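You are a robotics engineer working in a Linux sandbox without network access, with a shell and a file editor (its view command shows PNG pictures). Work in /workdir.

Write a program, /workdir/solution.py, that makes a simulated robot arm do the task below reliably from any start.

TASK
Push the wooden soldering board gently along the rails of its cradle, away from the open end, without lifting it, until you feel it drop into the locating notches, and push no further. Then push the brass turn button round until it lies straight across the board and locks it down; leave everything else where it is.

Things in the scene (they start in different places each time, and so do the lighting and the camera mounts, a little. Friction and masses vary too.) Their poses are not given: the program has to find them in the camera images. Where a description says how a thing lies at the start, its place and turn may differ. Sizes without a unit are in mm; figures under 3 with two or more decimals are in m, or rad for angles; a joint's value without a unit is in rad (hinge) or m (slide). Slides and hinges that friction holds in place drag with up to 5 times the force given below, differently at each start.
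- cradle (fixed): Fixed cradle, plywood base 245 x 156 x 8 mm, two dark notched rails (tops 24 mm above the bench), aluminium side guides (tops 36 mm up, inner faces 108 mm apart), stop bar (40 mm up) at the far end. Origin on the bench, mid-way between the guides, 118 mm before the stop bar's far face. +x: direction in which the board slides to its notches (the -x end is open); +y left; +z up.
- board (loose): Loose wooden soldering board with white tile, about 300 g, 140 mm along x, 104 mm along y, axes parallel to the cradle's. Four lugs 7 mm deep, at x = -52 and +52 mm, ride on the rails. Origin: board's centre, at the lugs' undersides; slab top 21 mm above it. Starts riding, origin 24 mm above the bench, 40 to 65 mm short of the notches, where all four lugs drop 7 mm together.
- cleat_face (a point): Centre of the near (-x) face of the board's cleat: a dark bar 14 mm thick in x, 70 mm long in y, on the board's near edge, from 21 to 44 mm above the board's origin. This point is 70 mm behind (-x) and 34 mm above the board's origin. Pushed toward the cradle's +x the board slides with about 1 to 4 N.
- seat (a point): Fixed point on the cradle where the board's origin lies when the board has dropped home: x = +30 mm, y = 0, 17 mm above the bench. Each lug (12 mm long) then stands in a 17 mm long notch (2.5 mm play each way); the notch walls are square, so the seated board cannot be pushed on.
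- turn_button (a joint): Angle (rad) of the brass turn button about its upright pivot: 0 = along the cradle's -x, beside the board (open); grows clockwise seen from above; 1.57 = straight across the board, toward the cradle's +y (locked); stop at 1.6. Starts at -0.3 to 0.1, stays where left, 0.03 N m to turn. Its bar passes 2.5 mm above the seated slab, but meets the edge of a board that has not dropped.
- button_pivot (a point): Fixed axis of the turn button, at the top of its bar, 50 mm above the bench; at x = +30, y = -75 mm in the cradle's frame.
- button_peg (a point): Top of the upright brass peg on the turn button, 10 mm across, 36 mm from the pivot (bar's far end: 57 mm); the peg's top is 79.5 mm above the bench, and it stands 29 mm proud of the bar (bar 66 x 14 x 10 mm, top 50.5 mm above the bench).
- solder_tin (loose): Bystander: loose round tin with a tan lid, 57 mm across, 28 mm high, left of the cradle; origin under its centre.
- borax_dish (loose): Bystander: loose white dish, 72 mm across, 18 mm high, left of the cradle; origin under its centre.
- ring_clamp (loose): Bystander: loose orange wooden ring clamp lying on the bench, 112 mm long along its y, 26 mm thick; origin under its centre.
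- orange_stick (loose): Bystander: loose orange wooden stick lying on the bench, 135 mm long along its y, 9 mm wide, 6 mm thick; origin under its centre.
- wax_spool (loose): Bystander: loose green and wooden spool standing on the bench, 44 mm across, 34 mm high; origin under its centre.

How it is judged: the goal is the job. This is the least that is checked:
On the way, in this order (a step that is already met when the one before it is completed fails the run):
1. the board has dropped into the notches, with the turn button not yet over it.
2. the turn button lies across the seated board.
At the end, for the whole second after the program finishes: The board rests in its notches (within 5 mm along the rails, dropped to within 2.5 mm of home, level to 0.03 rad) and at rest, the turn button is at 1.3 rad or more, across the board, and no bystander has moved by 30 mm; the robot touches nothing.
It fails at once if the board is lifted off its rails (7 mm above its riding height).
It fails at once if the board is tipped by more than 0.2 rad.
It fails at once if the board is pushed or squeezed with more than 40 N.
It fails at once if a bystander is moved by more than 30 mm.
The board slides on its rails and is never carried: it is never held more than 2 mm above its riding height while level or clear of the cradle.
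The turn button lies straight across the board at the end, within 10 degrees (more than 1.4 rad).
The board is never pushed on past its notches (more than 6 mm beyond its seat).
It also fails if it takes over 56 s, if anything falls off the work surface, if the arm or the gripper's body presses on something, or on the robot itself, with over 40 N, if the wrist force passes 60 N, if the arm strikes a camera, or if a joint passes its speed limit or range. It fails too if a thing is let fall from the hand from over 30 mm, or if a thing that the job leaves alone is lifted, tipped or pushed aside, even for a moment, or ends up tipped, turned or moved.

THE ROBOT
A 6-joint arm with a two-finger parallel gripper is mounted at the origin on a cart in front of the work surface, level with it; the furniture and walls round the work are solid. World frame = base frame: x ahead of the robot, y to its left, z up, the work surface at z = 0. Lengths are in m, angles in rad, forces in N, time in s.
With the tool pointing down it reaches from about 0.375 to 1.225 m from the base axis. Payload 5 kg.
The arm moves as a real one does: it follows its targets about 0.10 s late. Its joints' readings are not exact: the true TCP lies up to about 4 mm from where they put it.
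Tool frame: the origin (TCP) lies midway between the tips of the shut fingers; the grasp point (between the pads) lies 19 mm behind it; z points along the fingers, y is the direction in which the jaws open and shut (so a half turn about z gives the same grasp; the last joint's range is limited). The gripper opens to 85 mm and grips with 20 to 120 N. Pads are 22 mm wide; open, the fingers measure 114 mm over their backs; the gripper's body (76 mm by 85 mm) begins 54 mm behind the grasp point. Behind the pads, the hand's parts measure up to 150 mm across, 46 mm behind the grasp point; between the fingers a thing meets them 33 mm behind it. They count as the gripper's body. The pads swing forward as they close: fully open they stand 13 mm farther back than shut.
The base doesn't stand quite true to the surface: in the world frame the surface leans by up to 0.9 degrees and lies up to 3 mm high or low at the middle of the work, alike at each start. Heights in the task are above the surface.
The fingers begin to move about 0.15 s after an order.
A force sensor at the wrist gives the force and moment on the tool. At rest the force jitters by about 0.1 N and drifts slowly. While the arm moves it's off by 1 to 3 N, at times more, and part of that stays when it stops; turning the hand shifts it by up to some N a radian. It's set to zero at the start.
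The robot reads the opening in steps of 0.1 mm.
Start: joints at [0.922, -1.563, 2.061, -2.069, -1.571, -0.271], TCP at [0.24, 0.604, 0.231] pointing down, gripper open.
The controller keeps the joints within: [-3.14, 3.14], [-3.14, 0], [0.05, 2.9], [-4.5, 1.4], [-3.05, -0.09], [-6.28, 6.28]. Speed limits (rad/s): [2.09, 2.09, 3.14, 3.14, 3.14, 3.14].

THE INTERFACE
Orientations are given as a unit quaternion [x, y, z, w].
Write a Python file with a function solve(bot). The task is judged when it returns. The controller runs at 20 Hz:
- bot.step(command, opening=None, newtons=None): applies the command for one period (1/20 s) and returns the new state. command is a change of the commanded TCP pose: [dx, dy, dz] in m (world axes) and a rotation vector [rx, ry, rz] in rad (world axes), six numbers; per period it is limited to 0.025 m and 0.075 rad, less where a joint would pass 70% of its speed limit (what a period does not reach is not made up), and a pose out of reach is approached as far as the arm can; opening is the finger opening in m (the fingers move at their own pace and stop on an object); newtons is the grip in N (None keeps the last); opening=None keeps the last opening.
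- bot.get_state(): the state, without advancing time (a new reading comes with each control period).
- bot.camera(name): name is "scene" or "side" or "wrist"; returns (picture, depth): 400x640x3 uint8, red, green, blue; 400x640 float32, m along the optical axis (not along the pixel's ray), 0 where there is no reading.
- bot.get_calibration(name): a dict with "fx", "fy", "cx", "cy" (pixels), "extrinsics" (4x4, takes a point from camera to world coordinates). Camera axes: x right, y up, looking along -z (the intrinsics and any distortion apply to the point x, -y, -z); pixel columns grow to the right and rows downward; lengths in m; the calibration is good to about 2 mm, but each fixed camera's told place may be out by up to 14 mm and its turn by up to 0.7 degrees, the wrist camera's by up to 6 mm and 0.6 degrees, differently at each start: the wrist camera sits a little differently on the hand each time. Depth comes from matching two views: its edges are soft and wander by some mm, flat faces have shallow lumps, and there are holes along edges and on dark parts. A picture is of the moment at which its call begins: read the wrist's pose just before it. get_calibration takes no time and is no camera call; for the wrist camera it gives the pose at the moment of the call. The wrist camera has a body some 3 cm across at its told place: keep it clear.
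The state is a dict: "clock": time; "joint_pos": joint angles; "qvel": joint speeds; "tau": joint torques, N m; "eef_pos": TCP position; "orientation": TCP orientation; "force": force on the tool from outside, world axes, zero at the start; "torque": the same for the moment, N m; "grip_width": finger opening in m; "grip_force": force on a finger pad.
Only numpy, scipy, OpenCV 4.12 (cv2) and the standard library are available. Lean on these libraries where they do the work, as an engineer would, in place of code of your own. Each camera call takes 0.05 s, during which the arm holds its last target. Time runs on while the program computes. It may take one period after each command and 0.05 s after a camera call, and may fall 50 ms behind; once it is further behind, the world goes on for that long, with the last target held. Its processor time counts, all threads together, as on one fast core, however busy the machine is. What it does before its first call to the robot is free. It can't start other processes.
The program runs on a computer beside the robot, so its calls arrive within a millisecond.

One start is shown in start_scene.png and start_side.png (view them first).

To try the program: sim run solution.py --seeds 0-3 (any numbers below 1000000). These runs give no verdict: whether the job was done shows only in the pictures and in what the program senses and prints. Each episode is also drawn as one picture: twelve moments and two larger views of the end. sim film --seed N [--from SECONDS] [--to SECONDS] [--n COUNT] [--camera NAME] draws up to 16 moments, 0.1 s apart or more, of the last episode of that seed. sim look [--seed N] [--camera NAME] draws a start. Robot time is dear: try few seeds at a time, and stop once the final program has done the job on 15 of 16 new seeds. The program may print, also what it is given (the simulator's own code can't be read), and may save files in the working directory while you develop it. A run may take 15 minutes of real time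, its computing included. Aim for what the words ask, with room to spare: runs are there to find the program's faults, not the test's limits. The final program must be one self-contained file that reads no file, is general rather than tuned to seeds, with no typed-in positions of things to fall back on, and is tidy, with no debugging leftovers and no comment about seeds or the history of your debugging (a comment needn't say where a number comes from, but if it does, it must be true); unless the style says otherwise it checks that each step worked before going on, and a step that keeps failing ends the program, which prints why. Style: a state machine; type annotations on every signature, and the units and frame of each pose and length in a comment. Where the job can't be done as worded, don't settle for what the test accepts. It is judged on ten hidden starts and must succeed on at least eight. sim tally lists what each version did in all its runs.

View /workdir/start_scene.png

View /workdir/start_side.png

```bash
cd /workdir; ls -la; sim --help; python3 --version; nproc
```

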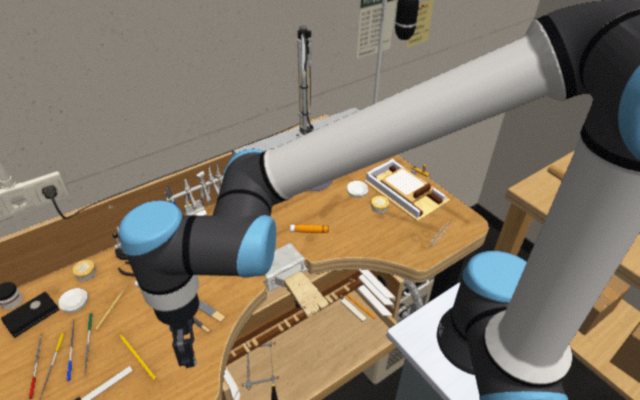

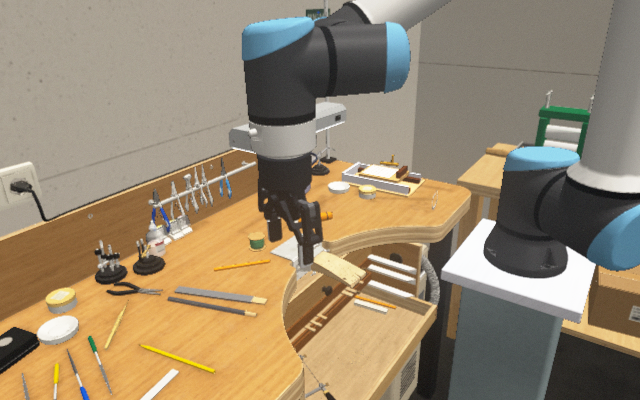

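```text
total 820
drwxr-xr-x  3 agent agent   4096 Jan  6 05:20 .
drwxr-xr-x 23 root  root    4096 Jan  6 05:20 ..
drwxr-xr-x  2 agent agent   4096 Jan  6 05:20 pics
-rw-r--r--  1 agent agent 410858 Jan  1  1970 start_scene.png
-rw-r--r--  1 agent agent 413013 Jan  1  1970 start_side.png
usage: sim [-h] {run,look,film,tally} ...

positional arguments:
  {run,look,film,tally}

options:
  -h, --help            show this help message and exit
Python 3.13.15
4
```

```bash
cd /workdir; ls pics; sim run --help; sim look --help; sim film --help; sim tally; python3 -c "import matplotlib; print(matplotlib.__version__)"; python3 -c "import scipy,numpy;print(scipy.__version__,numpy.__version__)"
cat > grab.py <<'E'
import numpy as np, pickle, time
def solve(bot):
    d={'s':bot.get_state()}
    for n in ('scene','side','wrist'):
        d[n]=(bot.get_calibration(n),)+tuple(bot.camera(n))
    print(d['s'])
    for n in ('scene','side','wrist'): print(n,d[n][0])
    pickle.dump(d,open('g_%d.pkl'%int(time.time()*1000),'wb'))
E
sim run grab.py --seeds 0-3; ls
```

```text
usage: sim run [-h] [--seeds SEEDS] [--film] program

positional arguments:
  program

options:
  -h, --help     show this help message and exit
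  --seeds SEEDS
  --film
usage: sim look [-h] [--seed SEED] [--camera CAMERA]

options:
  -h, --help       show this help message and exit
  --seed SEED
  --camera CAMERA
usage: sim film [-h] [--seed SEED] [--from START] [--to STOP] [--n N]
                [--camera CAMERA]

options:
  -h, --help       show this help message and exit
  --seed SEED
  --from START
  --to STOP
  --n N
  --camera CAMERA
no runs yet
1.16.1 2.3.5
seed 0: ran (1.45 s)
  peaks (forces smoothed over 0.04 s; joint_speed as a share of its limit): {'wrist_N': 0.04, 'joint_speed': 0.0}
  printed:
    {'clock': 0.0, 'joint_pos': array([ 0.92198314, -1.56330924,  2.061232  , -2.06879362, -1.57079928,
           -0.27104373]), 'qvel': array([ 0.00122547, -0.00058859, -0.00144374, -0.00155298, -0.00072736,
           -0.0002944 ]), 'tau': array([-3.97429551e-01, -4.11908921e+01, -4.16600789e+01, -4.15490840e+00,
            6.36037670e-03,  6.00824682e-03]), 'eef_pos': array([0.2397804 , 0.60415697, 0.23133127]), 'orientation': array([ 8.27299256e-01,  5.61761461e-01,  3.57811574e-05, -1.05187373e-05]), 'force': array([0., 0., 0.]), 'torque': array([-3.36451596e-05, -4.73398144e-04,  2.86363461e-04]), 'grip_force': 0.0, 'grip_width': 0.085396}
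    scene {'fx': 477.90444779611573, 'fy': 477.90444779611573, 'cx': 321.40050384132473, 'cy': 201.72122203265857, 'extrinsics': array([[-0.62158355,  0.53673266, -0.57057159, -0.30629825],
           [-0.78329278, -0.43450385,  0.44458838,  0.68791285],
           [-0.00929045,  0.72327343,  0.69049926,  1.04660403],
           [ 0.        ,  0.        ,  0.        ,  1.        ]])}
    side {'fx': 464.7698603199366, 'fy': 464.7698603199366, 'cx': 324.23373015887137, 'cy': 197.2182833377113, 'extrinsics': array([[-8.24241546e-01,  2.20211392e-01, -5.21663508e-01,
            -1.74811240e-01],
           [-5.66238202e-01, -3.19875659e-01,  7.59640613e-01,
             1.07850314e+00],
           [ 4.14058559e-04,  9.21513161e-01,  3.88346910e-01,
             5.80339250e-01],
           [ 0.00000000e+00,  0.00000000e+00,  0.00000000e+00,
             1.00000000e+00]])}
    wrist {'fx': 300.43466208993874, 'fy': 300.43466208993874, 'cx': 320.63177295557, 'cy': 194.56904964769853, 'extrinsics': array([[ 9.29166225e-01,  3.51315897e-01,  1.15009857e-01,
             2.53164236e-01],
           [-3.69662172e-01,  8.82992343e-01,  2.89265277e-01,
             6.85720156e-01],
           [ 7.06676684e-05, -3.11290319e-01,  9.50314860e-01,
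             3.75545382e-01],
           [ 0.00000000e+00,  0.00000000e+00,  0.00000000e+00,
             1.00000000e+00]])}
seed 1: ran (1.45 s)
  peaks (forces smoothed over 0.04 s; joint_speed as a share of its limit): {'wrist_N': 0.04, 'joint_speed': 0.0}
  printed:
    {'clock': 0.0, 'joint_pos': array([ 0.92200358, -1.5632905 ,  2.06120349, -2.06881397, -1.5707935 ,
           -0.27098966]), 'qvel': array([-0.00030094,  0.00048742, -0.00111819, -0.00072618,  0.00352014,
            0.00163157]), 'tau': array([-3.94140346e-01, -4.12107819e+01, -4.16525718e+01, -4.15265586e+00,
            2.31214312e-02,  1.40658984e-02]), 'eef_pos': array([0.23978054, 0.60418112, 0.23133971]), 'orientation': array([ 8.27308702e-01,  5.61747550e-01,  4.91282778e-05, -1.80725249e-05]), 'force': array([0., 0., 0.]), 'torque': array([0.00548695, 0.00365776, 0.00206754]), 'grip_force': 0.0, 'grip_width': 0.085396}
    scene {'fx': 477.90444779611573, 'fy': 477.90444779611573, 'cx': 321.40050384132473, 'cy': 201.72122203265857, 'extrinsics': array([[-0.58447062,  0.55727563, -0.5897779 , -0.28670416],
           [-0.81139922, -0.39688828,  0.42908158,  0.70857704],
           [ 0.00504077,  0.72933091,  0.68414254,  1.04123836],
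           [ 0.        ,  0.        ,  0.        ,  1.        ]])}
    side {'fx': 464.7698603199366, 'fy': 464.7698603199366, 'cx': 324.23373015887137, 'cy': 197.2182833377113, 'extrinsics': array([[-0.83548985,  0.22806483, -0.49994314, -0.15682941],
           [-0.54944569, -0.3332545 ,  0.76619245,  1.08293011],
           [ 0.00813325,  0.91483762,  0.40373999,  0.60432454],
           [ 0.        ,  0.        ,  0.        ,  1.        ]])}
    wrist {'fx': 300.43466208993874, 'fy': 300.43466208993874, 'cx': 320.63177295557, 'cy': 194.56904964769853, 'extrinsics': array([[ 9.29166225e-01,  3.51315897e-01,  1.15009857e-01,
             2.53173092e-01],
           [-3.69662172e-01,  8.82992343e-01,  2.89265277e-01,
             6.85715415e-01],
           [ 7.06676684e-05, -3.11290319e-01,  9.50314860e-01,
             3.75543688e-01],
           [ 0.00000000e+00,  0.00000000e+00,  0.00000000e+00,
             1.00000000e+00]])}
seed 2: ran (1.45 s)
  peaks (forces smoothed over 0.04 s; joint_speed as a share of its limit): {'wrist_N': 0.04, 'joint_speed': 0.0}
  printed:
    {'clock': 0.0, 'joint_pos': array([ 0.9220311 , -1.5632898 ,  2.06121664, -2.06879553, -1.57081574,
           -0.27097326]), 'qvel': array([-0.00057619, -0.00089071,  0.00217036,  0.00016208,  0.0024506 ,
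           -0.00191744]), 'tau': array([-3.97375062e-01, -4.12241520e+01, -4.16606716e+01, -4.15521077e+00,
            7.73668412e-03, -1.09848280e-02]), 'eef_pos': array([0.23976137, 0.6041737 , 0.23132888]), 'orientation': array([ 8.27305580e-01,  5.61752148e-01,  3.73870831e-05, -2.37337816e-06]), 'force': array([0., 0., 0.]), 'torque': array([-8.42309643e-05,  7.97134492e-04,  6.01113901e-04]), 'grip_force': 0.0, 'grip_width': 0.085396}
    scene {'fx': 477.90444779611573, 'fy': 477.90444779611573, 'cx': 321.40050384132473, 'cy': 201.72122203265857, 'extrinsics': array([[-0.59173233,  0.55924362, -0.58060264, -0.313522  ],
           [-0.80608953, -0.40287421,  0.43348822,  0.69406596],
           [ 0.0085157 ,  0.7245267 ,  0.68919412,  1.04724919],
           [ 0.        ,  0.        ,  0.        ,  1.        ]])}
    side {'fx': 464.7698603199366, 'fy': 464.7698603199366, 'cx': 324.23373015887137, 'cy': 197.2182833377113, 'extrinsics': array([[-0.81902339,  0.21254957, -0.53293842, -0.14956294],
           [-0.57349561, -0.33146904,  0.74915357,  1.08276677],
           [-0.01742032,  0.91921214,  0.39337714,  0.60077484],
           [ 0.        ,  0.        ,  0.        ,  1.        ]])}
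    wrist {'fx': 300.43466208993874, 'fy': 300.43466208993874, 'cx': 320.63177295557, 'cy': 194.56904964769853, 'extrinsics': array([[ 9.29166225e-01,  3.51315897e-01,  1.15009857e-01,
             2.53179690e-01],
           [-3.69662172e-01,  8.82992343e-01,  2.89265277e-01,
             6.85720534e-01],
           [ 7.06676684e-05, -3.11290319e-01,  9.50314860e-01,
             3.75537688e-01],
           [ 0.00000000e+00,  0.00000000e+00,  0.00000000e+00,
             1.00000000e+00]])}
seed 3: ran (1.45 s)
  peaks (forces smoothed over 0.04 s; joint_speed as a share of its limit): {'wrist_N': 0.04, 'joint_speed': 0.0}
  printed:
    {'clock': 0.0, 'joint_pos': array([ 0.92201127, -1.56329348,  2.06119622, -2.06879785, -1.57076599,
           -0.27100043]), 'qvel': array([-0.0009397 ,  0.00120118,  0.00100827,  0.00060147,  0.00067708,
           -0.00139909]), 'tau': array([-4.10070053e-01, -4.12466152e+01, -4.16640888e+01, -4.13819393e+00,
            1.48942331e-02, -2.23406432e-03]), 'eef_pos': array([0.23976909, 0.6041872 , 0.23134416]), 'orientation': array([ 8.27303516e-01,  5.61755186e-01,  4.19478470e-05, -3.01685894e-05]), 'force': array([0., 0., 0.]), 'torque': array([-0.00431957,  0.00067656,  0.00329292]), 'grip_force': 0.0, 'grip_width': 0.085396}
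    scene {'fx': 477.90444779611573, 'fy': 477.90444779611573, 'cx': 321.40050384132473, 'cy': 201.72122203265857, 'extrinsics': array([[-0.57052283,  0.57447663, -0.58692444, -0.30133135],
           [-0.8206536 , -0.37082351,  0.43476154,  0.70760121],
           [ 0.03211496,  0.72970303,  0.6830096 ,  1.05185335],
           [ 0.        ,  0.        ,  0.        ,  1.        ]])}
    side {'fx': 464.7698603199366, 'fy': 464.7698603199366, 'cx': 324.23373015887137, 'cy': 197.2182833377113, 'extrinsics': array([[-0.80344292,  0.26456733, -0.53337005, -0.17523867],
           [-0.59389835, -0.29293334,  0.74931623,  1.08386204],
           [ 0.04200272,  0.91880041,  0.39248132,  0.59904425],
           [ 0.        ,  0.        ,  0.        ,  1.        ]])}
    wrist {'fx': 300.43466208993874, 'fy': 300.43466208993874, 'cx': 320.63177295557, 'cy': 194.56904964769853, 'extrinsics': array([[ 9.29166225e-01,  3.51315897e-01,  1.15009857e-01,
             2.53167419e-01],
           [-3.69662172e-01,  8.82992343e-01,  2.89265277e-01,
             6.85718445e-01],
           [ 7.06676684e-05, -3.11290319e-01,  9.50314860e-01,
             3.75544785e-01],
           [ 0.00000000e+00,  0.00000000e+00,  0.00000000e+00,
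             1.00000000e+00]])}
4 run
g_1799212875629.pkl
g_1799212875636.pkl
g_1799212875637.pkl
g_1799212875661.pkl
grab.py
pics
start_scene.png
start_side.png
Traceback (most recent call last):
  File "<string>", line 1, in <module>
    import matplotlib; print(matplotlib.__version__)
    ^^^^^^^^^^^^^^^^^
ModuleNotFoundError: No module named 'matplotlib'
```

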